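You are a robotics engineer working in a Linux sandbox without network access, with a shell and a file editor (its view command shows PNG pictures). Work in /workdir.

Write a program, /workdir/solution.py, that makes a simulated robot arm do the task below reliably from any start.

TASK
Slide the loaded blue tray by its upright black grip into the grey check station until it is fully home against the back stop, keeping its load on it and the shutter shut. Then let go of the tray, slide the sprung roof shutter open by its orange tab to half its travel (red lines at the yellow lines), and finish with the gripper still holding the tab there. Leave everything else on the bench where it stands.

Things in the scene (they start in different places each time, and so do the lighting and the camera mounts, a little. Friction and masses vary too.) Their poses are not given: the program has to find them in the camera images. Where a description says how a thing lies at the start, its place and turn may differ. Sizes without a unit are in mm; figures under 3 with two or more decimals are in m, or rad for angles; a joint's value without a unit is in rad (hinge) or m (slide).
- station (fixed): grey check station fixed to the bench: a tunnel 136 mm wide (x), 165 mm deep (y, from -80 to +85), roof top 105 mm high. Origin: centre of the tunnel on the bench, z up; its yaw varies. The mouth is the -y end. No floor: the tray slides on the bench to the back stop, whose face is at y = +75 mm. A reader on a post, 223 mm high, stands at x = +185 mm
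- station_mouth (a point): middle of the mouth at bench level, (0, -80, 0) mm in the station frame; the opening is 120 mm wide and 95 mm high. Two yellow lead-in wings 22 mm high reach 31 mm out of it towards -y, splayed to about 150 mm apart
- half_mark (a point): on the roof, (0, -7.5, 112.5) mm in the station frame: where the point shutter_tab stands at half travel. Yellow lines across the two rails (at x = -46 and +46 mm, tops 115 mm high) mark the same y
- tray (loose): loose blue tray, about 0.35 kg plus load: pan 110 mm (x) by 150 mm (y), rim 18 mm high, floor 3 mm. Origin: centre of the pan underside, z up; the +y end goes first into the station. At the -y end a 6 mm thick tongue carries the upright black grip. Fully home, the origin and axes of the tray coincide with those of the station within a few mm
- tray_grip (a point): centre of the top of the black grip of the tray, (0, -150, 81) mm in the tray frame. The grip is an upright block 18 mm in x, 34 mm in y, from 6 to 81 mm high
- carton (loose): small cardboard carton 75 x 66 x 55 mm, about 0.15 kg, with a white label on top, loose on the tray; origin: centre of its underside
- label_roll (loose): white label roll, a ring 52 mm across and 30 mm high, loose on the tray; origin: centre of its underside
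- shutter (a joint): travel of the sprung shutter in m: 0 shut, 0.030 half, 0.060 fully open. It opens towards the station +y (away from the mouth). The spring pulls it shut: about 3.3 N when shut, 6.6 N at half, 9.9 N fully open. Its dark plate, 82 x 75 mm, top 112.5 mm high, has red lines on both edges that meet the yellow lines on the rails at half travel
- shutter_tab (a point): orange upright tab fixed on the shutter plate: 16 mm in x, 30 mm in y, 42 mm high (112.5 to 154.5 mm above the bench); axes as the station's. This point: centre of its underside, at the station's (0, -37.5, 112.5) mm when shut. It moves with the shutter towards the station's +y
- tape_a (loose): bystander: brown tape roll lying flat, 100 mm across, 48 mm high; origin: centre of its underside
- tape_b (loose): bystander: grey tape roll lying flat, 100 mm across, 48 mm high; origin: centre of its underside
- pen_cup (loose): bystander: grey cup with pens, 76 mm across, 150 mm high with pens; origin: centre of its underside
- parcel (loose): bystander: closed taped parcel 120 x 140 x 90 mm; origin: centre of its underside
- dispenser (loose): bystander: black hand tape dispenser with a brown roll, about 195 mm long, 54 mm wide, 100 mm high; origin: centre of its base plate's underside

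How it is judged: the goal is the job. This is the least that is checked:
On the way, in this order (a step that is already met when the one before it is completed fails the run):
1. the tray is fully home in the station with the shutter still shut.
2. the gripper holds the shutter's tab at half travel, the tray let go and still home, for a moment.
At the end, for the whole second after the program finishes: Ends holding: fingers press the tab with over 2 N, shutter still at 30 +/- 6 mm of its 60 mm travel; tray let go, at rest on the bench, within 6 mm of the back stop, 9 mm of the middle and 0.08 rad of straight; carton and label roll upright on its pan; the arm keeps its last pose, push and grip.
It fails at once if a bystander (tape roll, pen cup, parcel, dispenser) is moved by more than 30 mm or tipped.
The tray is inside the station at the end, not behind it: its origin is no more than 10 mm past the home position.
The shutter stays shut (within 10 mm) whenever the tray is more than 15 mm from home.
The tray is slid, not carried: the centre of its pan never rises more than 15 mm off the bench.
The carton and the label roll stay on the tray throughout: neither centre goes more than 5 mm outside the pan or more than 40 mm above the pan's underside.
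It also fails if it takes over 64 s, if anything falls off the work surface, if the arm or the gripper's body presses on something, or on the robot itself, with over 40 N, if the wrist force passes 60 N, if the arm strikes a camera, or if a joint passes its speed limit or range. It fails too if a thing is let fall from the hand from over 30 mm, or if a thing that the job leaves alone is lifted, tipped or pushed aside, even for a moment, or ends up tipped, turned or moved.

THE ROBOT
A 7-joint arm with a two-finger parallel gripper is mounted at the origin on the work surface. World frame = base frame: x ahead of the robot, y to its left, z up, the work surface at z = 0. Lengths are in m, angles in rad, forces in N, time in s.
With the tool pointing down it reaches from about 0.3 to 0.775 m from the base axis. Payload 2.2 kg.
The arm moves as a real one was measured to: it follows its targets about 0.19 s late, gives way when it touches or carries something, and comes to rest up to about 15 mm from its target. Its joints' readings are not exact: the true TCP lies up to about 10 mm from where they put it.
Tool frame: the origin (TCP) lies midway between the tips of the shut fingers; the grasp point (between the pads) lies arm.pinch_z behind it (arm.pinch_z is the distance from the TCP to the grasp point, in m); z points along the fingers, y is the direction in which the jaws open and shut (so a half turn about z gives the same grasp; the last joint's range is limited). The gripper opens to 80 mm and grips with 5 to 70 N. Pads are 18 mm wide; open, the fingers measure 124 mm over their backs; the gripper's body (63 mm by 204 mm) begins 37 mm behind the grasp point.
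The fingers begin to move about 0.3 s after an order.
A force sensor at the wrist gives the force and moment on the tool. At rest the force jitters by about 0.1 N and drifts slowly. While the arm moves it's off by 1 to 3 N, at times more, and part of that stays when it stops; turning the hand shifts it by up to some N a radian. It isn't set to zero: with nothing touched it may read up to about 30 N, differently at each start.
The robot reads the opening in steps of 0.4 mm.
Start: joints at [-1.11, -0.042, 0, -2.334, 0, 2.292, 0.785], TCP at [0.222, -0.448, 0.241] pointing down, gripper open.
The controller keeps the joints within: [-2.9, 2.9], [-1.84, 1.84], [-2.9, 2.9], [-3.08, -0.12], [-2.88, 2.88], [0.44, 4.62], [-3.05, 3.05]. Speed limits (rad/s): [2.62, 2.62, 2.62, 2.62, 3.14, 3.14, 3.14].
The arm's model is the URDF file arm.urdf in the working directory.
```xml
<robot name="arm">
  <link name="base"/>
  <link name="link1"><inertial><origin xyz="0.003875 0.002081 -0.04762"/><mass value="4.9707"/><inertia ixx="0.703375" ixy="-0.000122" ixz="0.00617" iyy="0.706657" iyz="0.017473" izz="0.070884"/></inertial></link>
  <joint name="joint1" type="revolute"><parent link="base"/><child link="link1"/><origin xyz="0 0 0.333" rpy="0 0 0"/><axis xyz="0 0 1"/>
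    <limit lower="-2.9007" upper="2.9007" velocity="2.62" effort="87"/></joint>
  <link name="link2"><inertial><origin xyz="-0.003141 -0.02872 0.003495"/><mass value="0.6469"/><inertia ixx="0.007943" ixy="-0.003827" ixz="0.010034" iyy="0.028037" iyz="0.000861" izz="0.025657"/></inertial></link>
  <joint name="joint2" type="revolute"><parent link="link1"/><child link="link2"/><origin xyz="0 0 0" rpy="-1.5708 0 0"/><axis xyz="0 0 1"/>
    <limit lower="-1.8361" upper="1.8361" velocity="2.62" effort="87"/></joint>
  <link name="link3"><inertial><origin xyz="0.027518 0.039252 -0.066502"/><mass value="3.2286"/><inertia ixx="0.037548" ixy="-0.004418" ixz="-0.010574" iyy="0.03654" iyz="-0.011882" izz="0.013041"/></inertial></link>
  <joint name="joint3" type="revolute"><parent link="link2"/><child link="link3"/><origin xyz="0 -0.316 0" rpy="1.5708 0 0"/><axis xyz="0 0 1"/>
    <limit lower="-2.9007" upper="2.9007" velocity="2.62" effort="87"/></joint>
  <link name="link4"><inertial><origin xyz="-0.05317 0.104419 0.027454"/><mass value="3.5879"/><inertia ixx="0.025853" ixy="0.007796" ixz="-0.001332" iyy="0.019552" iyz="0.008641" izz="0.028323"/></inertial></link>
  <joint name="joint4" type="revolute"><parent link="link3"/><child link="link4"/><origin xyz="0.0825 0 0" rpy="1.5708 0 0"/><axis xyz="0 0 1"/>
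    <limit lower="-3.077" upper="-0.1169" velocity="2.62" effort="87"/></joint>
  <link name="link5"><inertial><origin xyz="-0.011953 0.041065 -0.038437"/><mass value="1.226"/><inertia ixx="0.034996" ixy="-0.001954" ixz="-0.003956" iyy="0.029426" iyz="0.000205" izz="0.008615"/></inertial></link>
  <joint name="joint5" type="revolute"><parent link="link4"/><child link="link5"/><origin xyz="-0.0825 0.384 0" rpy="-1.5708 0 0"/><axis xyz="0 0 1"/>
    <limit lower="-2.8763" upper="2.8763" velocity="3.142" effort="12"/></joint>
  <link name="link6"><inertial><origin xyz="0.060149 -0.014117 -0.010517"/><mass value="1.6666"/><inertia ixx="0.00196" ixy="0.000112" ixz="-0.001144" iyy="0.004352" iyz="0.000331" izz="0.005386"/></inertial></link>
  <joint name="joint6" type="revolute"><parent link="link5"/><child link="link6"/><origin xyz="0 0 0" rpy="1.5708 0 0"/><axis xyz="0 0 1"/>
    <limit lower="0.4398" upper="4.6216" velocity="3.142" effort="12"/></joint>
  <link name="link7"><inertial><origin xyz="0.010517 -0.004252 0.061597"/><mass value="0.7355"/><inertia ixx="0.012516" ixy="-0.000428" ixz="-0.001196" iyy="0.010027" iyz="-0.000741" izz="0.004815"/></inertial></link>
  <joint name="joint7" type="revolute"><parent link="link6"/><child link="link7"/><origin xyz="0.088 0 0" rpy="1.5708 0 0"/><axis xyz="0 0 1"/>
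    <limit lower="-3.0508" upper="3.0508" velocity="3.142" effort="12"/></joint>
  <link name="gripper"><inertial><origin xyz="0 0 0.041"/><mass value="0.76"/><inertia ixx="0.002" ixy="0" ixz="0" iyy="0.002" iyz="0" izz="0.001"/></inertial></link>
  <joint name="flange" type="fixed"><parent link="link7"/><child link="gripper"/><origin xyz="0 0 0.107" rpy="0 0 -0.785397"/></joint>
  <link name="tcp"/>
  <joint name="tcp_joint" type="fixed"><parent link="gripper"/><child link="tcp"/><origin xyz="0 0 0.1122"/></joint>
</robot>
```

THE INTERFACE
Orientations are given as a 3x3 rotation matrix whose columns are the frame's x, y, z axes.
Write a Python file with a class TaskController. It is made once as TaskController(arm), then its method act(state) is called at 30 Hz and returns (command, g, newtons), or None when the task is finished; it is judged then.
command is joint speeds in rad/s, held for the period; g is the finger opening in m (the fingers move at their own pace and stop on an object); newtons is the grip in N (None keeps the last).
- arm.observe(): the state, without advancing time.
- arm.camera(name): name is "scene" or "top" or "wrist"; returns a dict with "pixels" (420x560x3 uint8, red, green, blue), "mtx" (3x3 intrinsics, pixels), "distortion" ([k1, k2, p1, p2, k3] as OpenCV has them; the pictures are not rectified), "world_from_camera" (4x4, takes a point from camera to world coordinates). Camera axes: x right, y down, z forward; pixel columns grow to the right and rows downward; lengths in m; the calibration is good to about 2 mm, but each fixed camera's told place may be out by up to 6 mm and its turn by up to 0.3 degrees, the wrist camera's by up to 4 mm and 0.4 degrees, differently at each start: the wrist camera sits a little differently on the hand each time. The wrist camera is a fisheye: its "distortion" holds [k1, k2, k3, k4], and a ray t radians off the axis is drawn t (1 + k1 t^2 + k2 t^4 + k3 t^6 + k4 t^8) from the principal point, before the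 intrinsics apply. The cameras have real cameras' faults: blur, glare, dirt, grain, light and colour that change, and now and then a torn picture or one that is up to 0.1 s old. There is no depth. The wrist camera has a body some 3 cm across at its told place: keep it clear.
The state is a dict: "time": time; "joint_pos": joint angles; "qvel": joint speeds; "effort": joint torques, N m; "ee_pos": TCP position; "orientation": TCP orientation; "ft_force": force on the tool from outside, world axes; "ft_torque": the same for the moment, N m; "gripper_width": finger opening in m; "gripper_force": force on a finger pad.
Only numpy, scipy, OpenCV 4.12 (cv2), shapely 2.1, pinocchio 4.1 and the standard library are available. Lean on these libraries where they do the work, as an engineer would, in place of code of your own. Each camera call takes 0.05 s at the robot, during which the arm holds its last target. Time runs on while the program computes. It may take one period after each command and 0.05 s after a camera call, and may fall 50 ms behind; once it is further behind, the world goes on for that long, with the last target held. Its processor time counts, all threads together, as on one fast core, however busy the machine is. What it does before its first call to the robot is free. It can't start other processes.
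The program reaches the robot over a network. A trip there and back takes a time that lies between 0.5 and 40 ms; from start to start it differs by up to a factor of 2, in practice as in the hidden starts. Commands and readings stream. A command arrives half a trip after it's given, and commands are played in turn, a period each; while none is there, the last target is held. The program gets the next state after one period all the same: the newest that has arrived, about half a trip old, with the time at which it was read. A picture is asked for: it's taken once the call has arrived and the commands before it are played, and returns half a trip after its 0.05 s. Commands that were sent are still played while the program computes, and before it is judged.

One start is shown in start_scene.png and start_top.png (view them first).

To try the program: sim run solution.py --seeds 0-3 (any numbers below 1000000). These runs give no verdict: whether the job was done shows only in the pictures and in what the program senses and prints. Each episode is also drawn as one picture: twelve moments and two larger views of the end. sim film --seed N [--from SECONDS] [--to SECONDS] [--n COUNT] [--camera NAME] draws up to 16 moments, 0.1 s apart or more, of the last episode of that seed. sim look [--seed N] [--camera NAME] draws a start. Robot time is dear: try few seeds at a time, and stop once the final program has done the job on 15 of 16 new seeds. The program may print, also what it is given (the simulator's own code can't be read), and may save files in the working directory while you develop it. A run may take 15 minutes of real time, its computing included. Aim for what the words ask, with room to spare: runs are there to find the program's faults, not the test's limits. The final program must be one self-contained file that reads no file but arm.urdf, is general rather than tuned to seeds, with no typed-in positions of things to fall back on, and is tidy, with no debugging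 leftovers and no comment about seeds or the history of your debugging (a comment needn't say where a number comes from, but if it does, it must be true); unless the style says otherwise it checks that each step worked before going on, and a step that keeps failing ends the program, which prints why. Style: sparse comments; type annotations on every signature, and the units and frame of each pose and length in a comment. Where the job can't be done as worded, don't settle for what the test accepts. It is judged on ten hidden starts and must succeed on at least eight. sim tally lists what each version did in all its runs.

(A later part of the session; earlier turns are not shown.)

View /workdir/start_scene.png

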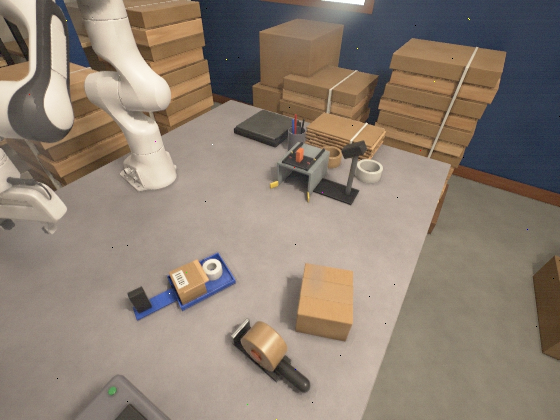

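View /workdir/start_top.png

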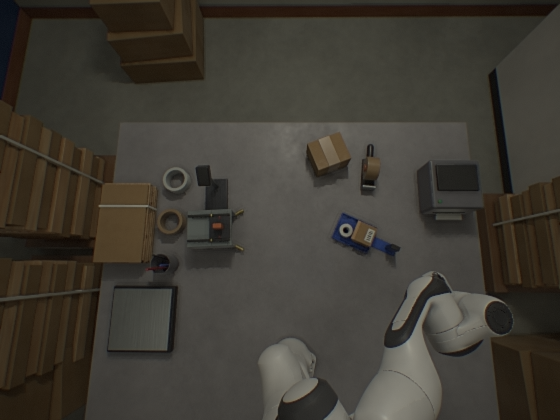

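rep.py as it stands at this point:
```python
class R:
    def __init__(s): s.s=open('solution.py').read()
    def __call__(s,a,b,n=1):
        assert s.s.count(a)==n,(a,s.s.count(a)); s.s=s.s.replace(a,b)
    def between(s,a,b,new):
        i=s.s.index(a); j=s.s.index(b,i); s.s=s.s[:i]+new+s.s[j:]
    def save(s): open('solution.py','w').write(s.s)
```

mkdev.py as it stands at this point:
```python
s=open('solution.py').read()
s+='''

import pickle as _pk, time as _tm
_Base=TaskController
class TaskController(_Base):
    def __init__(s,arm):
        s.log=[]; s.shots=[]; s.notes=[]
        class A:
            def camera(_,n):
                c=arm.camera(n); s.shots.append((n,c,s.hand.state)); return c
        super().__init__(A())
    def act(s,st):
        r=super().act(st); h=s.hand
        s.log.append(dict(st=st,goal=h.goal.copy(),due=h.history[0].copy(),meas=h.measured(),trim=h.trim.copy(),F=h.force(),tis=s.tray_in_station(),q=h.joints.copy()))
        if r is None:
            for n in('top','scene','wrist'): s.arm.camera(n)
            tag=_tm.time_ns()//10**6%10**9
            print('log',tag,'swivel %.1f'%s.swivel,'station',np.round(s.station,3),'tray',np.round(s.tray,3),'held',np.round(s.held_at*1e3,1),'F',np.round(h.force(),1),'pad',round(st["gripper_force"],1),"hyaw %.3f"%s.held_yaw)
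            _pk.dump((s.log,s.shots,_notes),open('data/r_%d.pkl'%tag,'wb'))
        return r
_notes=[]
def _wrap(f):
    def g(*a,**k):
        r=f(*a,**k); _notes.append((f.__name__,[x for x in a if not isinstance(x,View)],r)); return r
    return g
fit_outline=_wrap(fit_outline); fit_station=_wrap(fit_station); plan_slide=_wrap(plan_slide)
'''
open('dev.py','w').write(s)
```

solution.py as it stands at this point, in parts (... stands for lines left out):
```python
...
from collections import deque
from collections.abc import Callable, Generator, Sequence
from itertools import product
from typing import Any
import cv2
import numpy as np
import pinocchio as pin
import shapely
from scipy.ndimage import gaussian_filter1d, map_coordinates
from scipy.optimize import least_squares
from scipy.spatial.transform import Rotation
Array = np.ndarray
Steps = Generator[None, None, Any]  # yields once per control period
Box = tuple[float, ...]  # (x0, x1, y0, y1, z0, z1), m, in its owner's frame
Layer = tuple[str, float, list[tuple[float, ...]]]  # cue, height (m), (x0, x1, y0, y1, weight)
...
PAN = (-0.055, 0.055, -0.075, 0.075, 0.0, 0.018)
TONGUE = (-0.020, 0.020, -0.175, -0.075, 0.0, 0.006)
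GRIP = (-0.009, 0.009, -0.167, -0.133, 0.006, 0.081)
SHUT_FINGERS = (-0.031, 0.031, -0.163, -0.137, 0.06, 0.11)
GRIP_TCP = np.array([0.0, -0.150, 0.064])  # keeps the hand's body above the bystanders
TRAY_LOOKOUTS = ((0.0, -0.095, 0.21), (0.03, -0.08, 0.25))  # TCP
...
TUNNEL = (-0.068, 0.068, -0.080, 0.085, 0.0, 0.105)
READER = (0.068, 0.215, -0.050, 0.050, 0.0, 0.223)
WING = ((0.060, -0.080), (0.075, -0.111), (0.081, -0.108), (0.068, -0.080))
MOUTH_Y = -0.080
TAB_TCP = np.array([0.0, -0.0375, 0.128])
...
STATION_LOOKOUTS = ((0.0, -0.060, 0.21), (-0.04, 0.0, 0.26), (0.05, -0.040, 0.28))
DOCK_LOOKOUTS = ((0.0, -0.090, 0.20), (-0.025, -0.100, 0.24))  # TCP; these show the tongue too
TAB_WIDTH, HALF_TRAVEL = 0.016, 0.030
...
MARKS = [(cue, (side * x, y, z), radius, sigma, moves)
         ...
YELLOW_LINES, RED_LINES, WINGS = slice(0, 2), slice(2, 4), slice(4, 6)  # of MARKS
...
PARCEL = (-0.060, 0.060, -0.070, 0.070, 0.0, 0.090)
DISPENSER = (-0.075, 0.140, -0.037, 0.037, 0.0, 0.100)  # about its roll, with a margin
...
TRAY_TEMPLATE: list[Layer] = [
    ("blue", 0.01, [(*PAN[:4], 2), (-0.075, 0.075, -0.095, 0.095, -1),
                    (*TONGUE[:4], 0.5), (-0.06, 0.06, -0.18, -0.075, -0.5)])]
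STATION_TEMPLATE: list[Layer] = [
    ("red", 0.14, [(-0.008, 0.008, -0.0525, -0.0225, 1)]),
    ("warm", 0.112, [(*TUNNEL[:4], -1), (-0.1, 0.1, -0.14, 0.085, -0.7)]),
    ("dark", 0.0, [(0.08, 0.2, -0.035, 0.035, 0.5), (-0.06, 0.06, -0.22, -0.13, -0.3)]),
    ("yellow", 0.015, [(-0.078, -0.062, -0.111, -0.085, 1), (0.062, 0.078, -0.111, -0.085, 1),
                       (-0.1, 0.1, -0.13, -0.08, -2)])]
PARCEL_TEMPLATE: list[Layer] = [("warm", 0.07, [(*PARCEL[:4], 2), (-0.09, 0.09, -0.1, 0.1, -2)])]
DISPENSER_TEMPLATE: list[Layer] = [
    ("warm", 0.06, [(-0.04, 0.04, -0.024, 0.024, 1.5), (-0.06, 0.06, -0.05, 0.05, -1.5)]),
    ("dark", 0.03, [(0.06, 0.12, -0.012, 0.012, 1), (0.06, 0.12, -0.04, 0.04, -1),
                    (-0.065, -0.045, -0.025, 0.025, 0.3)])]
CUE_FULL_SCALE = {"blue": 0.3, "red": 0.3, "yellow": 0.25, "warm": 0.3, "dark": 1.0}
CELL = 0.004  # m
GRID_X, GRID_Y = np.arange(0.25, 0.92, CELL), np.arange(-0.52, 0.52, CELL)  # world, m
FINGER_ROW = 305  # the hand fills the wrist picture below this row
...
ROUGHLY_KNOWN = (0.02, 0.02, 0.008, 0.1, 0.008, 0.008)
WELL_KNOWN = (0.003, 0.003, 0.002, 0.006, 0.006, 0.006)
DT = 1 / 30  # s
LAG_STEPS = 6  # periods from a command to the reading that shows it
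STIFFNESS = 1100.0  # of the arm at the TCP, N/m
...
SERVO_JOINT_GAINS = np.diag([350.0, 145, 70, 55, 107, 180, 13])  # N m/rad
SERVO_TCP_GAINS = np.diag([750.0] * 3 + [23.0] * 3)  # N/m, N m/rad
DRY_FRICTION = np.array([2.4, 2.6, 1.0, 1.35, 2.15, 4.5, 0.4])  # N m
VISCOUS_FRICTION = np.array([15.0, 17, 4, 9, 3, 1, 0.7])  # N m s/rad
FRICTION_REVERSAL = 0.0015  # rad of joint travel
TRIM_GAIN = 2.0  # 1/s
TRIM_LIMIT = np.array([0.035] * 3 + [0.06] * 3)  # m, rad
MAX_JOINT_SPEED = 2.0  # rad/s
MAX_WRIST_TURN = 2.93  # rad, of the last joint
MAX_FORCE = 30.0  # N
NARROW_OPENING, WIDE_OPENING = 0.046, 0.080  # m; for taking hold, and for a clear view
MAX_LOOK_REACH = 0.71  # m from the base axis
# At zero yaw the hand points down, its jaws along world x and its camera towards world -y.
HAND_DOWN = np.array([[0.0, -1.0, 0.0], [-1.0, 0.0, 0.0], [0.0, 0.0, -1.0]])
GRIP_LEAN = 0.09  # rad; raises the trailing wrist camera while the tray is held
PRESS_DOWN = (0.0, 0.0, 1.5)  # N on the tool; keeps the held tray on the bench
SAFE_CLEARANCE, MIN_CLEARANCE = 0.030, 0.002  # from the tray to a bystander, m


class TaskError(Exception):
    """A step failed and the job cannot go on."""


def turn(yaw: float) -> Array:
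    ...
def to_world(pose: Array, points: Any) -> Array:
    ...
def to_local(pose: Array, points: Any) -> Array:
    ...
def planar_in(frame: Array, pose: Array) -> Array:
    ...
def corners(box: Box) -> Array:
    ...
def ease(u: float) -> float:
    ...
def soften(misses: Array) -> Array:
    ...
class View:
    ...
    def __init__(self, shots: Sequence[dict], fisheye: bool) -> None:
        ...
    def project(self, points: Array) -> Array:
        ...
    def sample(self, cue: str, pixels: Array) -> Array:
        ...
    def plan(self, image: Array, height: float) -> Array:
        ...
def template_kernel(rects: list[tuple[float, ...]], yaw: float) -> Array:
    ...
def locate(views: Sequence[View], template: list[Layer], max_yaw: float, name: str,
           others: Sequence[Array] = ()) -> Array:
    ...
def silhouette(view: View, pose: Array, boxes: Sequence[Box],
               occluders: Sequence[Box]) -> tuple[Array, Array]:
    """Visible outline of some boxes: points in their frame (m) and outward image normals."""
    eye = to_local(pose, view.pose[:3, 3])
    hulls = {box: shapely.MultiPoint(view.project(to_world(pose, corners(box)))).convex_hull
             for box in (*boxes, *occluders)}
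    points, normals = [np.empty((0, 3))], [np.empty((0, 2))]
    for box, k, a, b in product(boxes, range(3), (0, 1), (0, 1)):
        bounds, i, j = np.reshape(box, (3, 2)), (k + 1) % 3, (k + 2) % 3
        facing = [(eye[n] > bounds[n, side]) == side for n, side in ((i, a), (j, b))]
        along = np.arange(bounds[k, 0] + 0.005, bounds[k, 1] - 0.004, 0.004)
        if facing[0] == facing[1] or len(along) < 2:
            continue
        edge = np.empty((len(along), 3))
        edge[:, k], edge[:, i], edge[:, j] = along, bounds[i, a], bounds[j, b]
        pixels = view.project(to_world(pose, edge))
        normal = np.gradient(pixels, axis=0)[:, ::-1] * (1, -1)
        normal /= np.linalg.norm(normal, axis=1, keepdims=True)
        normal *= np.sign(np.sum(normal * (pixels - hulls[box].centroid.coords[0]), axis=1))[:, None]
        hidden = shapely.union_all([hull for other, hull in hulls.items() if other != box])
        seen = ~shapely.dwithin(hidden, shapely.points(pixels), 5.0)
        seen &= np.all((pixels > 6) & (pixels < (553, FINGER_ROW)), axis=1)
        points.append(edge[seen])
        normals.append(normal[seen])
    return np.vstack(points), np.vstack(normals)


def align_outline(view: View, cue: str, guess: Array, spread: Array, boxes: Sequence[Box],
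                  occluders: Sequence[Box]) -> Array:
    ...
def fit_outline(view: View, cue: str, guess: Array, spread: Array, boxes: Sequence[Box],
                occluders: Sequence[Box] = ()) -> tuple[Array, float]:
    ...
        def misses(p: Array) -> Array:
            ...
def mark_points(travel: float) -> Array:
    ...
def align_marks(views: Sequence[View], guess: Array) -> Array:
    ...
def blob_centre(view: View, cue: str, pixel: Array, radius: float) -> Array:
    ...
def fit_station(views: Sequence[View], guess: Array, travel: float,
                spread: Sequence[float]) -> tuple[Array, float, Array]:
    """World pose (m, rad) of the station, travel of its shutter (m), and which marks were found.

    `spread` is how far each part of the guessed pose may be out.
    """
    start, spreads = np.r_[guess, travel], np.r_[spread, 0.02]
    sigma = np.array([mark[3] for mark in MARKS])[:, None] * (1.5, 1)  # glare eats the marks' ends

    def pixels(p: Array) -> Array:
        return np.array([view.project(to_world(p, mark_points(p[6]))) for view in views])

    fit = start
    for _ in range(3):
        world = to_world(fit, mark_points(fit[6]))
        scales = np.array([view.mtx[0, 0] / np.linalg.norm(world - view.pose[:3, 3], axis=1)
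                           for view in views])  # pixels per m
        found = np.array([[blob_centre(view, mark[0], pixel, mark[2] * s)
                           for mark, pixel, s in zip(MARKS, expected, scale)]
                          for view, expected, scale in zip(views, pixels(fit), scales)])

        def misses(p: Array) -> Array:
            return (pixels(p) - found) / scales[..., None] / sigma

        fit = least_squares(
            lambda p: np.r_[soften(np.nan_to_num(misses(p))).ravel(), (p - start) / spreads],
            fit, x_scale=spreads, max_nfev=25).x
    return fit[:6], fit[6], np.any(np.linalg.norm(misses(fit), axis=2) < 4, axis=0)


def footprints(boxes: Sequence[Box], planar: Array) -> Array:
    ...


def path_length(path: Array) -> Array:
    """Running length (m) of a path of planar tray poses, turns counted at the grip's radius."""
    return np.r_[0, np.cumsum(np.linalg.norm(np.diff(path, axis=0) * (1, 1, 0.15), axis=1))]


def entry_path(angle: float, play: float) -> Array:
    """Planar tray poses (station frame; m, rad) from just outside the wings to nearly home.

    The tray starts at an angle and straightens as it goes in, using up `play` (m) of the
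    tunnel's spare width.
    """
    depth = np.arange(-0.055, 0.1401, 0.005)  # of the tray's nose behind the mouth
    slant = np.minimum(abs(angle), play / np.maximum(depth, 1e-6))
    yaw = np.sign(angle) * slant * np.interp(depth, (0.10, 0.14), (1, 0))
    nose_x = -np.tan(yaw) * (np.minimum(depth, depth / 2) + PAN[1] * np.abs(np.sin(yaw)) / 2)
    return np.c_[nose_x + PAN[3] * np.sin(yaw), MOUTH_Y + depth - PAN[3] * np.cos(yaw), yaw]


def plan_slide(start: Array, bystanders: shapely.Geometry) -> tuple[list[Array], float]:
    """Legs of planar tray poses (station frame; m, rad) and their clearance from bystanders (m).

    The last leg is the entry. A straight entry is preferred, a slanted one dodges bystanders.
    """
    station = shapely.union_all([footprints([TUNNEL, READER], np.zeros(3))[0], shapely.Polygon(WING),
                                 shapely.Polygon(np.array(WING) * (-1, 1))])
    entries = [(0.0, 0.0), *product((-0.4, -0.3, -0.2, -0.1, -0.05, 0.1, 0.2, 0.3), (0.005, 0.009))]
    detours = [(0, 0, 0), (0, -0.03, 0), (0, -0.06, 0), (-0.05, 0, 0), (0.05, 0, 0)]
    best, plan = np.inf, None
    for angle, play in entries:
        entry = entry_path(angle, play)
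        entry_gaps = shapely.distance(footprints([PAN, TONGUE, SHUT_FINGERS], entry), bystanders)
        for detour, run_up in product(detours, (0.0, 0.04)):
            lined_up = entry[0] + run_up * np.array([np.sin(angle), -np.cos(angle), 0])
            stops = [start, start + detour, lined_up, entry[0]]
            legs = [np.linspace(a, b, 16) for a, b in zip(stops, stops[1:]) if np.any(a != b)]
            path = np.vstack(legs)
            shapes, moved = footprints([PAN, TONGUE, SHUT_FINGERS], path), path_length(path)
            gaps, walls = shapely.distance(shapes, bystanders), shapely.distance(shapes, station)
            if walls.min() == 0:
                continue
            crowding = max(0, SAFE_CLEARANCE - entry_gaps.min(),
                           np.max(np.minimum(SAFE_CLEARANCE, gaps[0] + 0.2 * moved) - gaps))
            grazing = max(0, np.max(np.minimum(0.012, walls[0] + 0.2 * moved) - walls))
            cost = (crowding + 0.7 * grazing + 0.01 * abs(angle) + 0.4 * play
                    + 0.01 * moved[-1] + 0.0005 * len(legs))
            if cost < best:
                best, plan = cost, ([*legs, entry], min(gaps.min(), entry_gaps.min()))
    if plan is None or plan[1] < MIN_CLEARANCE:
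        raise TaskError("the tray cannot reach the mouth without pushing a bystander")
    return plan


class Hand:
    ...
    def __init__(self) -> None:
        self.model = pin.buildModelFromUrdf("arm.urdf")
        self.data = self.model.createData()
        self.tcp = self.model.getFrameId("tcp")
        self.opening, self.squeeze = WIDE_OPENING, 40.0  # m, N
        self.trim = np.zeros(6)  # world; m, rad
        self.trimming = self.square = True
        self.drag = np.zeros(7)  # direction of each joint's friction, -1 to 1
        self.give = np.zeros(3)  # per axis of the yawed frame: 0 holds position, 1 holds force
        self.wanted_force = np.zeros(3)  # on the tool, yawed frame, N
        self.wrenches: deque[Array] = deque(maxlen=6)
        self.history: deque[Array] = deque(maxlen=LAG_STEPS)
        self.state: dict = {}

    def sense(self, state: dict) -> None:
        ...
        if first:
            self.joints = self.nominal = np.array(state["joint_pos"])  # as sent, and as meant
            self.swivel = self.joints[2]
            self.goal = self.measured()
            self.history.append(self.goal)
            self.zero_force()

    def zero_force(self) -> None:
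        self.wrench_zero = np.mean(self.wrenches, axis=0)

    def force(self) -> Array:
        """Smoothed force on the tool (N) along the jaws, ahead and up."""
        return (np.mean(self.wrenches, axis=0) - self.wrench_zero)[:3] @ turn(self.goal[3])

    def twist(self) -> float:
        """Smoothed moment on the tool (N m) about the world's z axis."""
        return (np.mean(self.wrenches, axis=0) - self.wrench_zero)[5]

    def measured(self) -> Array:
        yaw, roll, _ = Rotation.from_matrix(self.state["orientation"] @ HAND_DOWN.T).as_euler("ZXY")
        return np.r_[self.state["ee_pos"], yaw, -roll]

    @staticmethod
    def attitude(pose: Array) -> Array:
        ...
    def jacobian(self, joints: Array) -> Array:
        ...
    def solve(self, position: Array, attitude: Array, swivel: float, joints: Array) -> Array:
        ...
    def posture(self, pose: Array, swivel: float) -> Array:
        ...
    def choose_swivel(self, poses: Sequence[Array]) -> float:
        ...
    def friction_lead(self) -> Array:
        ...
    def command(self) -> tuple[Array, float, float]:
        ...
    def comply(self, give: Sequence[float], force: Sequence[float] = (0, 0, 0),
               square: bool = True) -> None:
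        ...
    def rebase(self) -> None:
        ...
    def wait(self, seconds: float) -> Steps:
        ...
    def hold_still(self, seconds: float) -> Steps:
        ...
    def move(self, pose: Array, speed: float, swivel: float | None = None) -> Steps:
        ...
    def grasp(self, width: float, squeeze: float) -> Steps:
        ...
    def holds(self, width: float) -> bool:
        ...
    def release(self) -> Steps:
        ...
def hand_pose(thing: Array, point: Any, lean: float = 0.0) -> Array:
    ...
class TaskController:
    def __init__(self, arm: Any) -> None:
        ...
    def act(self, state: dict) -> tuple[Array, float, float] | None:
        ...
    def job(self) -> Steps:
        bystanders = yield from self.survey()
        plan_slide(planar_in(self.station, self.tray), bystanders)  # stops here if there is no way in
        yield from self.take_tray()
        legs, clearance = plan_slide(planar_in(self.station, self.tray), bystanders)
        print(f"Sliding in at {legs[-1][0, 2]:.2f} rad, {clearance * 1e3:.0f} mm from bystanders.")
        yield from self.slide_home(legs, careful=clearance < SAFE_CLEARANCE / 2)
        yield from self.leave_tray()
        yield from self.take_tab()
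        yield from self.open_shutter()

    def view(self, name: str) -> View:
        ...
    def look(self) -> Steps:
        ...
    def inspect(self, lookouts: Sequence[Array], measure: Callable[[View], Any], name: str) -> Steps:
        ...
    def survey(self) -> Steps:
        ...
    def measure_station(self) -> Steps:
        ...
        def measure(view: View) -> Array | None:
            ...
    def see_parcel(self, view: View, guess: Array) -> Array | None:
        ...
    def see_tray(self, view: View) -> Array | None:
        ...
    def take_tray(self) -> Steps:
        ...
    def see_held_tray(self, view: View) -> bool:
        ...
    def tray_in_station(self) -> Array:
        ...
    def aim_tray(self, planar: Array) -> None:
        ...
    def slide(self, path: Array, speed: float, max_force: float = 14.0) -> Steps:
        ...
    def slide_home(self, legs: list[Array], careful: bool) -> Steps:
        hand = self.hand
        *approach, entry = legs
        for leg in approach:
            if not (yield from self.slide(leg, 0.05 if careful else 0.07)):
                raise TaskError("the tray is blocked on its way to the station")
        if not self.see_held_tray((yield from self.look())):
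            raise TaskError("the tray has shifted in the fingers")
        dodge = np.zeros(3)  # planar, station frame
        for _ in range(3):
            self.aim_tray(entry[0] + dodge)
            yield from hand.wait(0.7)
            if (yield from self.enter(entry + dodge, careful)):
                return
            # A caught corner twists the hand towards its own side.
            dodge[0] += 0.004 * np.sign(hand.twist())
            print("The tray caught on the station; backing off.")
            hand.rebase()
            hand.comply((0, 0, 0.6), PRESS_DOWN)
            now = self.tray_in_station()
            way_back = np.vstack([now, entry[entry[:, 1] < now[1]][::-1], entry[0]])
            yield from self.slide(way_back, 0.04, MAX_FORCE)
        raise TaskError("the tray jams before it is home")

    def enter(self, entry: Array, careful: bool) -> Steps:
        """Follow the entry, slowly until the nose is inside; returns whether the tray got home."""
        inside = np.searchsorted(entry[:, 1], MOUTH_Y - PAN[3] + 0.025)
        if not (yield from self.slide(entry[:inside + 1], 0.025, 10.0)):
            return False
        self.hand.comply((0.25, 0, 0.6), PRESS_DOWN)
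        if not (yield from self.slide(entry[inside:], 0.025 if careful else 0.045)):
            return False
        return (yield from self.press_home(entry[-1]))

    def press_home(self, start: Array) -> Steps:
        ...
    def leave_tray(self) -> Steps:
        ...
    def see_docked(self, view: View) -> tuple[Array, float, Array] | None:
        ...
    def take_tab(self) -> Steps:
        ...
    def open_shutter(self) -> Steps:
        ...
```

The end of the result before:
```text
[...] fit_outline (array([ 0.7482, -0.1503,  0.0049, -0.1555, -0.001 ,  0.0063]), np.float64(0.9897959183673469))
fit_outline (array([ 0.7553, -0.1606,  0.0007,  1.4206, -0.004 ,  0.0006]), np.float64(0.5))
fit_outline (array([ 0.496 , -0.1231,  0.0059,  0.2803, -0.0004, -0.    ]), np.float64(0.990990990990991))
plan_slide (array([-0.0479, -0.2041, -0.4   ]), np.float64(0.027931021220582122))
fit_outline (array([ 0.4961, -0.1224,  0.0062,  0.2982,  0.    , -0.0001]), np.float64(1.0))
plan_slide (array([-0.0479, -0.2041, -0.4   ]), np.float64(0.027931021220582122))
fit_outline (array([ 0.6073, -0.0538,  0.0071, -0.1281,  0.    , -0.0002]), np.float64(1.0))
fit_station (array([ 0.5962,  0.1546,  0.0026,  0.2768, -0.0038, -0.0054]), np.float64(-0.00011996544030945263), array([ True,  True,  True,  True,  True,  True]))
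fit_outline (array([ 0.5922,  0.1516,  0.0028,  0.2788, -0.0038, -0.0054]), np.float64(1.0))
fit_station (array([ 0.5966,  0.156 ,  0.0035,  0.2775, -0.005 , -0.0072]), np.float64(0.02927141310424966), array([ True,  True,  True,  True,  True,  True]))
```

```bash
cd /workdir; cat > t11.py <<'E'
import pickle,glob,numpy as np
from solution import *
np.set_printoptions(precision=4,suppress=True,linewidth=190)
for f in sorted(glob.glob('data/r_*'))[2:]:
    log,shots,notes=pickle.load(open(f,'rb'))
    g=[l for l in log if l['st']['gripper_force']>50]
    if not g: continue
    T=[n for n in notes if n[0]=='fit_outline' and n[1][3]==[TONGUE]]; S=[n for n in notes if n[0]=='fit_station' and n[2] is not None]
    full=[n for n in notes if n[0]=='fit_outline' and len(n[1][3])==2][-1]
    print(f,'station',S[0][2][0]); print('  tray hi',full[2][0],'held',T[0][2][0])
    a=[l for l in g if l['tis'][1]>-.012]
    if a: print('  tis early',a[0]['tis'],a[0]['F'],'last',g[-1]['tis'],g[-1]['F'],'docked',planar_in(S[1][2][0],T[-1][2][0]), 'vs first', planar_in(S[0][2][0],T[-1][2][0]))
    W=[s for s in shots if s[0]=='wrist']
    for k,n in zip((3,4),T):
        v=View([w[1] for w in W[3*k:3*k+3]],True); st=W[3*k][2]; h=Hand(); h.sense(st); now=h.measured(); p=n[2][0]
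        e=Rotation.from_matrix(st['orientation']@HAND_DOWN.T).as_euler('ZXY')
        print('  held',(now[:3]-p[:3])@turn(p[3]),round(now[3]-p[3],4),'roll',e[2].round(4),'T',(st['ft_torque']-log[0]['st']['ft_torque']).round(2))
E
python3 t11.py; python3 v7.py 223778700 >/dev/null
```

View /workdir/m2.png

```text
data/r_223539637.pkl station [ 0.501   0.2542  0.0069 -0.2382 -0.0024 -0.0037]
  tray hi [ 0.4713 -0.1553  0.0076 -0.4937  0.     -0.0007] held [ 0.472  -0.1557  0.0069 -0.4784 -0.      0.0001]
  tis early [ 0.     -0.012  -0.0002] [-0.0363 -1.9434  1.2188] last [ 0.0001  0.0023 -0.0039] [-1.694  -8.0567  3.3114] docked [0.0004 0.0024 0.0027] vs first [0.0003 0.0019 0.0043]
  held [-0.001  -0.15    0.0626] -0.0143 roll -0.0015 T [-0.26 -0.13  0.07]
  held [-0.0009 -0.1502  0.063 ] -0.0094 roll -0.0005 T [-0.49 -0.29 -0.05]
data/r_223622273.pkl station [ 0.5885  0.1315  0.0036 -0.0952 -0.0028 -0.0025]
  tray hi [ 0.3981 -0.2464  0.0097 -0.1352 -0.0001  0.    ] held [ 0.3981 -0.246   0.0082 -0.1273 -0.      0.0002]
  tis early [-0.0003 -0.0117 -0.001 ] [ 0.0471 -1.7336  1.7339] last [-0.0015 -0.0014 -0.0052] [-0.9166 -7.0164  1.1757] docked [ 0.0002 -0.0019  0.0008] vs first [-0.     -0.0021  0.0013]
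  held [ 0.0004 -0.1511  0.0645] -0.0073 roll -0.0018 T [ 0.08 -0.16 -0.21]
  held [ 0.0003 -0.1513  0.0652] -0.0091 roll -0.0 T [-0.14 -0.24 -0.19]
data/r_223622705.pkl station [ 0.512   0.1616  0.0031 -0.0064 -0.0024 -0.0019]
  tray hi [ 0.5779 -0.3024  0.0108 -0.3402  0.0002 -0.0011] held [ 0.5778 -0.3017  0.0117 -0.3323  0.     -0.0002]
  tis early [ 0.0009 -0.0117 -0.0005] [-0.2895 -1.7771 -0.3452] last [ 0.001  -0.0021 -0.0015] [ 1.2602 -7.1124 -0.7266] docked [ 0.0026 -0.0016 -0.0023] vs first [ 0.0025 -0.0019 -0.0035]
  held [ 0.0014 -0.1512  0.0622] -0.0067 roll -0.0042 T [ 0.07  0.08 -0.08]
  held [ 0.0014 -0.1511  0.061 ] -0.0091 roll 0.0001 T [-0.15 -0.41 -0.17]
data/r_223623796.pkl station [ 0.5058  0.2199  0.0047 -0.2305 -0.0014  0.0005]
  tray hi [ 0.5151 -0.1651  0.0105 -0.0997 -0.0002  0.0003] held [ 0.5156 -0.1639  0.0083 -0.0853 -0.      0.0003]
  tis early [ 0.0002 -0.0115 -0.0004] [-0.1732 -1.2999  0.0822] last [ 0.0006 -0.001  -0.0054] [-1.5732 -8.2318  2.2091] docked [ 0.0027 -0.0013 -0.01  ] vs first [ 0.002  -0.0012 -0.0069]
  held [-0.0009 -0.152   0.0651] -0.0143 roll -0.0033 T [0.07 0.02 0.1 ]
  held [-0.001  -0.1524  0.0647] -0.0152 roll 0.0001 T [ 0.04 -0.35 -0.01]
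data/r_223632323.pkl station [ 0.6136  0.0796  0.0041  0.1455 -0.0007 -0.0007]
  tray hi [ 0.5803 -0.1823  0.0094 -0.0261 -0.0001 -0.0003] held [ 0.5818 -0.1808  0.01   -0.0074 -0.     -0.0001]
  tis early [ 0.0011 -0.0117  0.0039] [-0.1874 -1.5883  1.8043] last [-0.0014 -0.0007 -0.005 ] [ 0.9905 -5.7654 -0.5389] docked [ 0.0021 -0.0011 -0.0264] vs first [ 0.0012 -0.0017 -0.0212]
  held [-0.0025 -0.1525  0.0623] -0.0185 roll -0.0036 T [-0.16 -0.13  0.05]
  held [-0.0025 -0.1518  0.0609] -0.0122 roll -0.002 T [-0.23 -0.25  0.11]
data/r_223765581.pkl station [ 0.5835  0.0541  0.0063  0.0705 -0.0014 -0.0002]
  tray hi [ 0.5282 -0.2118  0.0069 -0.0347 -0.0001 -0.0008] held [ 0.5275 -0.2105  0.0072 -0.0144  0.     -0.    ]
  held [0.1718 0.0895 0.2296] 0.0191 roll 0.0052 T [ 0.02 -0.04  0.01]
  held [-0.0855 -0.1412  0.2014] -0.0008 roll -0.0003 T [-0.03 -0.02  0.01]
data/r_223778700.pkl station [ 0.5965  0.1552  0.0027  0.2761 -0.0018 -0.0037]
  tray hi [ 0.496  -0.1231  0.0059  0.2803 -0.0004 -0.    ] held [ 0.4961 -0.1224  0.0062  0.2982  0.     -0.0001]
  tis early [-0.0075 -0.0114  0.0029] [ 1.9809 -1.8253 -1.2155] last [-0.007  -0.0001  0.0006] [ 2.2742 -8.7404 -0.5921] docked [-0.0047 -0.0018  0.002 ] vs first [-0.0051 -0.0023  0.0027]
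  held [-0.0017 -0.1517  0.0628] -0.0166 roll -0.0012 T [ 0.12 -0.21 -0.  ]
  held [-0.002  -0.1519  0.0622] -0.0181 roll -0.0013 T [ 0.07 -0.08  0.29]
```

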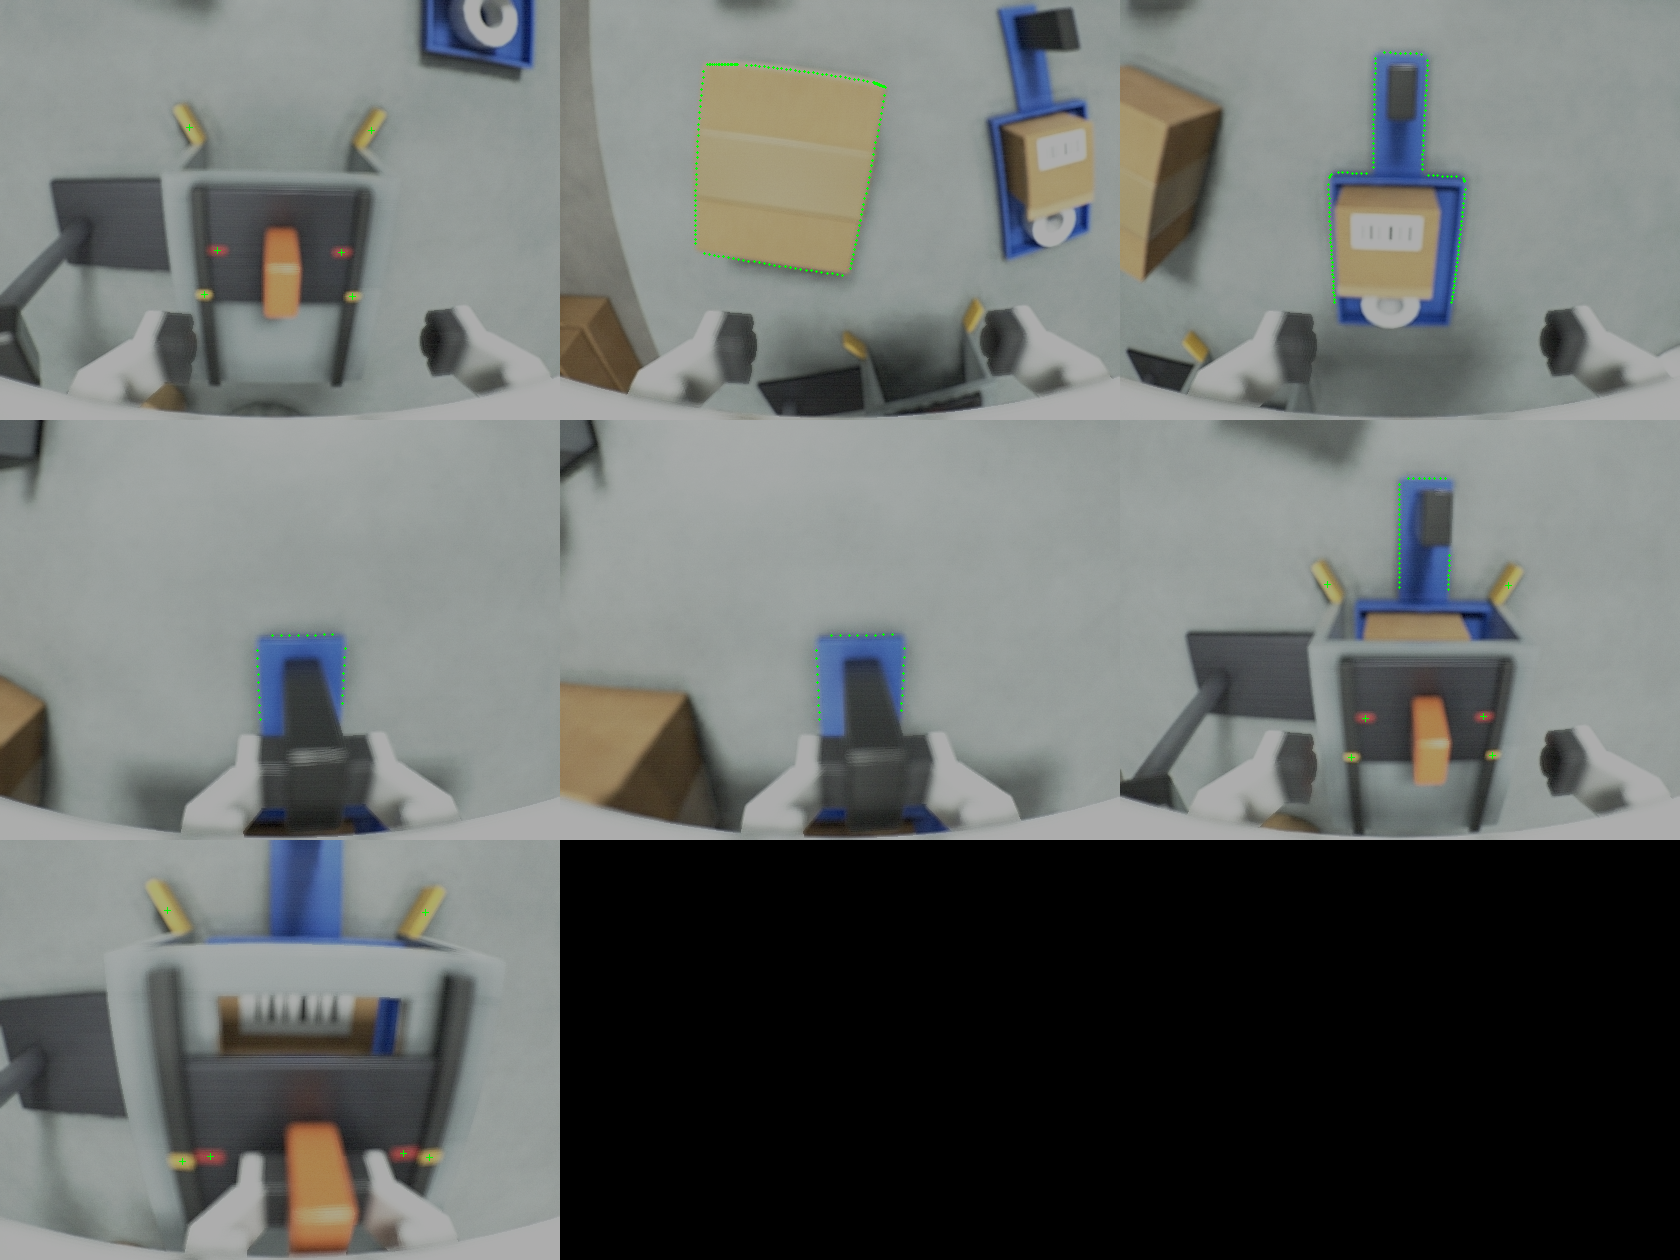

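```bash
cd /workdir; cat > t12.py <<'E'
import pickle,glob,numpy as np,inspect,solution as S
from solution import *
np.set_printoptions(precision=1,suppress=True,linewidth=190)
src=inspect.getsource(S.silhouette); ims=[]
for f in sorted(glob.glob('data/r_*')):
    log,shots,notes=pickle.load(open(f,'rb'))
    W=[s for s in shots if s[0]=='wrist' and s[2]['gripper_force']>50]
    if not W: continue
    T=[n for n in notes if n[0]=='fit_outline' and n[1][3]==[TONGUE]]; n=T[0]; v=View([w[1] for w in W[:3]],True); out=[]
    for mg,extra in ((5,''),(10,''),(16,''),(10,'; seen &= (edge[:,0]>-.019)|(edge[:,1]<-.16)')):
        exec(src.replace('5.0)',f'{mg})'+extra),S.__dict__)
        p,a=S.fit_outline(v,'blue',n[1][1],np.array([0.012, 0.012, 0.002, 0.06, 0.002, 0.002]),[TONGUE],[GRIP,PAN])
        out+= [(p[3]-n[1][1][3])*1e3,to_local(n[1][1],to_world(p,(0,.075,0)))[0]*1e3]
    print(f,np.reshape(out,(-1,2)).T.tolist().__repr__() if 0 else np.reshape(out,(-1,2)).T.ravel())
    u,w=np.meshgrid(np.arange(.035,-.035,-.00025),np.arange(-.19,-.08,.00025))
    px=v.project(to_world(p,np.c_[u.ravel(),w.ravel(),np.full(u.size,.006)])).reshape(*u.shape,2).astype(np.float32)
    im=cv2.remap(W[0][1]['pixels'],px,None,cv2.INTER_CUBIC)[...,::-1].copy(); im[::4,[60,220]]=(0,255,0); ims.append(im)
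cv2.imwrite('m.png',np.vstack([np.hstack(ims[:4]),np.hstack(ims[-4:])]))
E
python3 t12.py
```

View /workdir/m.png

```text
data/r_223343003.pkl [29.3 25.2 26.2 25.2 -2.2 -1.2 -1.5 -1.2]
data/r_223344378.pkl [16.4 16.1 16.3 15.5 -2.7 -2.6 -2.6 -2.5]
data/r_223539637.pkl [14.3 14.4 14.7 14.2 -2.2 -2.2 -2.3 -2.2]
data/r_223622273.pkl [ 7.3  8.2 11.8 11.8 -2.1 -2.3 -3.2 -3.2]
data/r_223622705.pkl [ 6.7  9.2  9.6 10.  -2.9 -3.5 -3.6 -3.7]
data/r_223623796.pkl [14.3 13.7 15.1 14.9 -2.4 -2.2 -2.6 -2.6]
data/r_223632323.pkl [18.5 20.  20.2 20.1 -1.7 -2.1 -2.1 -2.1]
data/r_223765581.pkl [19.3 13.7 10.2 10.2 -3.6 -2.3 -1.4 -1.4]
data/r_223778700.pkl [16.6 18.6 17.3 17.9 -2.  -2.5 -2.2 -2.3]
```

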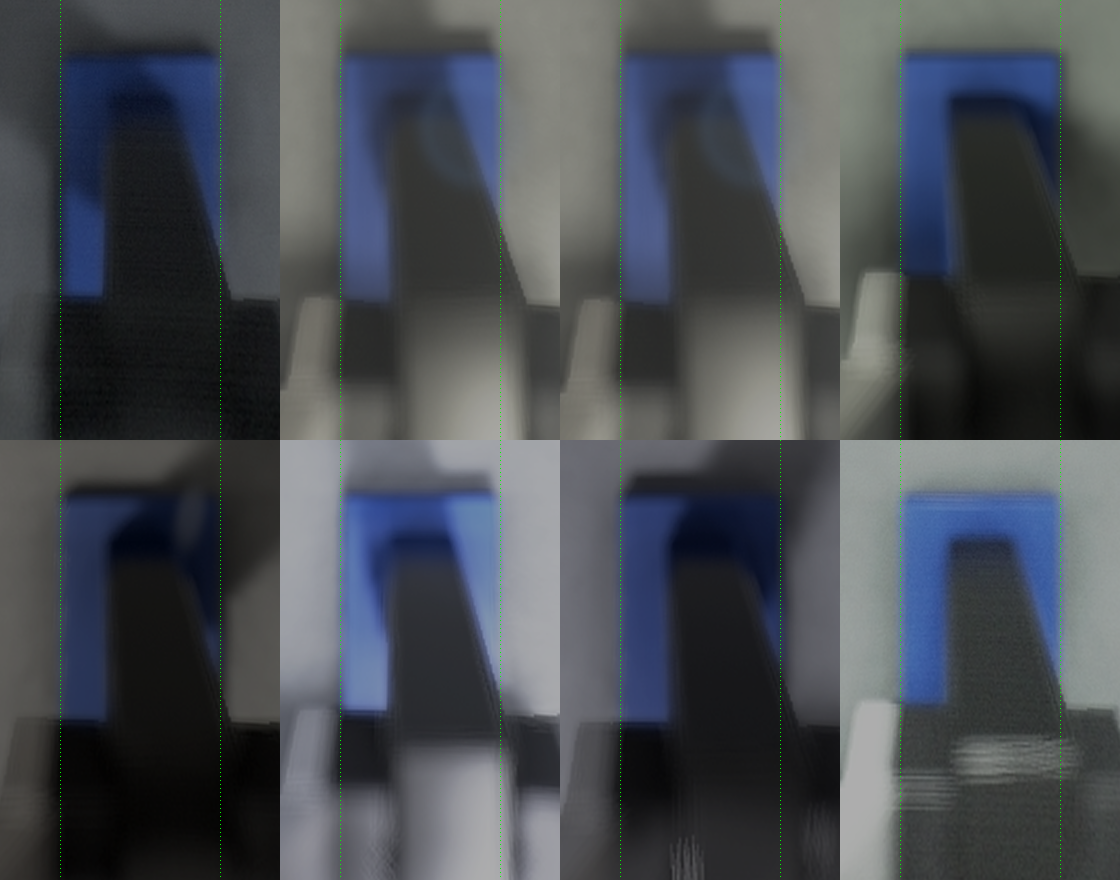

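```bash
cd /workdir; python3 - <<'E'
from rep import R
rep=R()
rep('''    points, normals = [np.empty((0, 3))], [np.empty((0, 2))]
''','''    margin = 0.006 * view.mtx[0, 0] / eye[2]  # pixels; nearer to another box, edges blur together
    points, normals = [np.empty((0, 3))], [np.empty((0, 2))]
''')
rep('shapely.points(pixels), 5.0)','shapely.points(pixels), margin)')
rep('self.wrenches: deque[Array] = deque(maxlen=6)','self.wrenches: deque[Array] = deque(maxlen=round(3.0 / DT))  # world; N, N m')
rep.between('    def zero_force','    def measured','''    def wrench(self) -> Array:
        return np.mean(list(self.wrenches)[-6:], axis=0)

    def zero_force(self) -> None:
        self.wrench_zero = self.wrench()

    def force(self) -> Array:
        """Smoothed force on the tool (N) along the jaws, ahead and up."""
        return (self.wrench() - self.wrench_zero)[:3] @ turn(self.goal[3])

    def blocked_side(self, ahead: float) -> float:
        """Side (+1 or -1 along the jaws) of a fresh contact that lies `ahead` (m) of the TCP."""
        change = self.wrench() - np.median(self.wrenches, axis=0)
        return -np.sign(change[5] + ahead * (change[:3] @ turn(self.goal[3]))[0])

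''')
rep.between('''        if not self.see_held_tray((yield from self.look())):
            raise''','    def enter','''        for _ in range(3):
            if not self.see_held_tray((yield from self.look())):
                raise TaskError("the tray has shifted in the fingers")
            self.aim_tray(entry[0])
            yield from hand.wait(0.6)
            if (yield from self.enter(entry, careful)):
                return
            print("The tray caught on the station; backing off.")
            now, side = self.tray_in_station(), hand.blocked_side(PAN[3] - GRIP_TCP[1])
            deflection = nose_x(now) - np.interp(now[1], entry[:, 1], nose_x(entry))
            entry = entry - (side * (0.004 + np.clip(-side * deflection, 0, 0.006)), 0, 0)
            hand.rebase()
            hand.comply((0, 0, 0.6), PRESS_DOWN)
            way_back = np.vstack([now, entry[entry[:, 1] < now[1] - 0.01][::-1], entry[0]])
            yield from self.slide(way_back, 0.04, MAX_FORCE)
        raise TaskError("the tray jams before it is home")

''')
rep('inside = np.searchsorted(entry[:, 1], MOUTH_Y - PAN[3] + 0.025)','inside = np.searchsorted(entry[:, 1], MOUTH_Y - PAN[3] + 0.035)')
rep.between('def entry_path','def plan_slide','''def nose_x(planar: Array) -> Array:
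    """x (m) of the middle of the tray's front edge at planar tray poses."""
    return planar[..., 0] - PAN[3] * np.sin(planar[..., 2])


def entry_path(angle: float, play: float) -> Array:
    """Planar tray poses (station frame; m, rad) from just outside the wings to nearly home.

    The tray starts at an angle and straightens as it goes in. Once both front corners are
    inside, it uses up `play` (m) of the tunnel's spare width.
    """
    depth = np.arange(-0.055, 0.1401, 0.005)  # of the tray's nose behind the mouth
    used = np.interp(depth, (0.02, 0.05), (0.004, play))
    slant = np.minimum(abs(angle), used / np.maximum(depth, 1e-6))
    yaw = np.sign(angle) * slant * np.interp(depth, (0.10, 0.14), (1, 0))
    # The part inside is centred, except that the trailing corner gets extra room at the mouth.
    nose = -np.tan(yaw) * (np.minimum(depth, depth / 2) - np.interp(depth, (0.02, 0.04), (0.006, 0)))
    return np.c_[nose + PAN[3] * np.sin(yaw), MOUTH_Y + depth - PAN[3] * np.cos(yaw), yaw]


''')
rep('entries = [(0.0, 0.0), *product((-0.4, -0.3, -0.2, -0.1, -0.05, 0.1, 0.2, 0.3), (0.005, 0.009))]','entries = [(0.0, 0.0), *product(np.outer((-1, 1), (0.05, 0.1, 0.15, 0.2, 0.3, 0.4)).flat,\n                                    (0.004, 0.008))]')
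rep('0.01 * abs(angle) + 0.4 * play','0.025 * abs(angle) + 0.5 * play')
rep('= 0.030, 0.002','= 0.024, 0.002')
rep('careful=clearance < SAFE_CLEARANCE / 2','careful=clearance < 0.015')
rep.save()
E
cat > t13.py <<'E'
from solution import *
np.set_printoptions(precision=1,suppress=True,linewidth=190)
st=shapely.union_all([shapely.box(.06,-.08,.068,.085),shapely.Polygon(WING)]); sl=shapely.transform(st,lambda p:p*(-1,1))
for a,p in((-.4,.008),(-.2,.004),(-.1,.004)):
    e=entry_path(a,p); f=footprints([PAN],e); print(a,p,'\n',shapely.distance(f,st)[:26]*1e3,'\n',shapely.distance(f,sl)[:26]*1e3,'\n',(e[:26,1]+.08+.055*np.sin(e[:26,2])+.075*np.cos(e[:26,2]))*1e3)
E
python3 t13.py;  OMP_NUM_THREADS=1 python3 t4.py looks.txt | paste - - - -
```

```text
-0.4 0.008 
 [67.6 62.8 58.  53.3 48.8 44.5 40.4 36.3 32.3 28.2 24.1 20.  16.9 13.8  6.5  5.3  4.4  3.7  3.   2.4  2.   1.7  1.6  1.5  1.4  1.3] 
 [2.9 0.  0.  0.  0.  0.  0.  0.  0.  0.  0.  0.  0.  0.  0.  0.6 0.8 0.9 0.9 0.9 0.6 0.3 0.4 0.5 0.6 0.6] 
 [-76.4 -71.4 -66.4 -61.4 -56.4 -51.4 -46.4 -41.4 -36.4 -31.4 -26.4 -21.4 -16.4 -11.4   0.5   9.1  14.8  20.3  25.6  30.9  36.1  41.2  47.   52.7  58.2  63.7]
-0.2 0.004 
 [48.4 44.1 40.1 36.4 33.  29.9 26.8 23.7 20.6 17.5 14.4 11.3  8.7  6.4  5.8  5.3  4.4  3.9  3.5  3.3  3.2  3.2  3.1  3.1  3.1  3.1] 
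 [15.7 12.7 11.   9.8  8.5  7.2  6.   4.7  3.4  2.6  2.6  2.6  2.1  1.6  1.1  0.6  1.5  2.1  2.4  2.7  2.8  2.8  2.8  2.9  2.9  2.9] 
 [-65.9 -60.9 -55.9 -50.9 -45.9 -40.9 -35.9 -30.9 -25.9 -20.9 -15.9 -10.9  -5.9  -0.9   4.1   9.1  16.2  22.7  28.7  34.5  40.1  45.6  51.   56.3  61.6  66.9]
-0.1 0.004 
 [39.6 35.6 32.  28.8 26.1 23.5 20.8 18.2 15.6 12.9 10.3  7.7  5.6  5.4  5.1  4.9  4.5  4.1  3.7  3.3  3.2  3.2  3.1  3.1  3.1  3.1] 
 [23.3 19.9 17.4 15.6 13.9 12.2 10.4  8.7  7.   5.3  4.1  4.1  3.9  3.6  3.4  3.1  3.   2.9  2.8  2.7  2.8  2.8  2.8  2.9  2.9  2.9] 
 [-60.5 -55.5 -50.5 -45.5 -40.5 -35.5 -30.5 -25.5 -20.5 -15.5 -10.5  -5.5  -0.5   4.5   9.5  14.5  19.5  24.5  29.5  34.5  40.1  45.6  51.   56.3  61.6  66.9]
20 2 0.0 72 0.07 -1.2	21 2 0.0 113 0.07 -1.0	22 2 0.0 37 0.07 -0.5	23 2 0.0 130 0.07 -0.5
24 2 0.0 64 0.07 -0.5	25 2 0.0 48 0.07 -0.5	26 2 -0.1 36 0.07 -0.5	27 2 0.0 49 0.07 -0.5
28 2 0.0 96 0.07 -0.5	29 2 0.0 45 0.08 -0.5	30 2 0.0 144 0.07 -0.5	31 2 0.0 21 0.07 -0.5
32 2 0.0 88 0.07 -0.5	33 2 0.0 111 0.07 -0.5	34 2 0.0 127 0.07 -1.2	35 2 0.0 35 0.07 -0.5
36 2 0.0 0 0.07 -0.5	37 2 -0.2 15 0.07 -0.5	38 2 0.0 0 0.07 -0.5	39 2 0.0 67 0.07 -0.5
40 2 0.0 99 0.07 -0.5	41 2 -0.15 33 0.07 -0.5	42 2 -0.15 29 0.07 -0.5	43 2 0.0 0 0.07 -0.5
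44 2 0.0 26 0.07 -0.5	45 2 0.0 25 0.06 -0.5	46 2 0.0 61 0.07 -0.5	47 2 0.0 62 0.07 -0.5
48 2 0.0 143 0.07 -0.5	49 2 0.0 64 0.07 -0.5	50 2 0.0 32 0.06 -0.5	51 3 0.0 26 0.07 -0.5
52 2 0.0 187 0.07 -0.5	53 2 -0.3 23 0.06 -0.5	54 2 0.0 33 0.07 -0.5	55 2 0.0 47 0.08 -0.7
56 2 0.0 74 0.07 -0.5	57 2 0.0 53 0.08 -0.5	58 2 0.0 125 0.07 -0.6	59 2 0.0 38 0.07 -0.5
```

```bash
cd /workdir; python3 - <<'E'
from rep import R
rep=R()
rep('''    # The part inside is centred, except that the trailing corner gets extra room at the mouth.
    nose = -np.tan(yaw) * (np.minimum(depth, depth / 2) - np.interp(depth, (0.02, 0.04), (0.006, 0)))
''','''    # The part inside is centred, except that each front corner gets extra room at the mouth.
    favour = np.interp(depth, (-0.01, 0.01, 0.02, 0.04), (0.009, -0.005, -0.005, 0))
    nose = -np.tan(yaw) * (np.minimum(depth, depth / 2) + favour)
''')
rep.save()
E
python3 t13.py; python3 mkdev.py
sed -e 's/^        \*approach, entry = legs/        self.station = self.station + np.r_[turn(self.station[3])[:, 0] * 0.008, 0, 0, 0]\n&/' dev.py > fault.py
sim run fault.py --seeds 3 & sim run dev.py --seeds 53 & wait
```

```text
-0.4 0.008 
 [63.1 58.1 53.1 48.2 43.5 39.  34.7 30.6 26.6 22.5 19.7 17.  15.2 13.4  6.3  5.1  4.3  3.6  3.   2.4  2.   1.7  1.6  1.5  1.4  1.3] 
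 [5.5 5.3 5.  4.7 4.4 4.2 3.9 3.8 3.8 3.8 2.4 1.  0.  0.  0.  0.8 0.9 1.  0.9 0.9 0.6 0.3 0.4 0.5 0.6 0.6] 
 [-76.4 -71.4 -66.4 -61.4 -56.4 -51.4 -46.4 -41.4 -36.4 -31.4 -26.4 -21.4 -16.4 -11.4   0.5   9.1  14.8  20.3  25.6  30.9  36.1  41.2  47.   52.7  58.2  63.7]
-0.2 0.004 
 [46.3 42.  37.8 33.9 30.3 27.1 24.1 21.  17.9 14.8 12.3  9.9  7.9  6.2  5.6  5.1  4.3  3.8  3.5  3.3  3.2  3.2  3.1  3.1  3.1  3.1] 
 [17.6 15.1 13.8 12.5 11.2 10.   8.7  7.4  6.2  5.6  4.9  4.2  3.   1.8  1.3  0.8  1.6  2.1  2.5  2.7  2.8  2.8  2.8  2.9  2.9  2.9] 
 [-65.9 -60.9 -55.9 -50.9 -45.9 -40.9 -35.9 -30.9 -25.9 -20.9 -15.9 -10.9  -5.9  -0.9   4.1   9.1  16.2  22.7  28.7  34.5  40.1  45.6  51.   56.3  61.6  66.9]
-0.1 0.004 
 [38.6 34.6 30.8 27.5 24.7 22.1 19.5 16.8 14.2 11.6  9.3  7.   5.2  5.3  5.   4.8  4.4  4.   3.6  3.3  3.2  3.2  3.1  3.1  3.1  3.1] 
 [24.2 21.1 18.7 17.  15.3 13.5 11.8 10.1  8.3  6.6  5.2  4.9  4.3  3.7  3.5  3.2  3.1  3.   2.8  2.7  2.8  2.8  2.8  2.9  2.9  2.9] 
 [-60.5 -55.5 -50.5 -45.5 -40.5 -35.5 -30.5 -25.5 -20.5 -15.5 -10.5  -5.5  -0.5   4.5   9.5  14.5  19.5  24.5  29.5  34.5  40.1  45.6  51.   56.3  61.6  66.9]
seed 53: ran (36.34 s, 1.05 s of it while the program computed)
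  peaks (forces smoothed over 0.04 s; joint_speed as a share of its limit): {'wrist_N': 12.87, 'joint_speed': 0.49}
  printed:
    Sliding in at -0.30 rad, 19 mm from bystanders.
    Tray let go at x -0.3 mm, y -1.9 mm, yaw +0.002 rad from home.
    Shutter at 29.3 mm by the lines, pulling 7.0 N.
    Done: the tray is home and the shutter is held at half travel.
    log 223986445 swivel -0.5 station [ 0.596  0.155  0.003  0.276 -0.003 -0.005] tray [ 0.619 -0.053  0.007 -0.028  0.    -0.   ] held [  -1.9 -151.8   62.4] F [ 0.2 -7.  -0.8] pad 39.7 hyaw -0.016
seed 53 drawn, picture: /workdir/pics/film_16_53.png
1 run
seed 3: ran (40.31 s, 0.96 s of it while the program computed)
  peaks (forces smoothed over 0.04 s; joint_speed as a share of its limit): {'wrist_N': 14.12, 'joint_speed': 0.52}
  printed:
    Sliding in at -0.05 rad, 34 mm from bystanders.
    The tray caught on the station; backing off.
    Tray let go at x +0.1 mm, y -2.2 mm, yaw -0.016 rad from home.
    Shutter at 29.2 mm by the lines, pulling 7.2 N.
    Done: the tray is home and the shutter is held at half travel.
    log 223991718 swivel -0.5 station [ 0.584  0.054  0.006  0.07  -0.005 -0.001] tray [ 0.591 -0.157  0.006  0.017  0.    -0.   ] held [  -0.9 -152.6   63.4] F [ 0.9 -7.2 -2.2] pad 39.7 hyaw -0.005
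seed 3 drawn, picture: /workdir/pics/film_15_3.png
1 run
```

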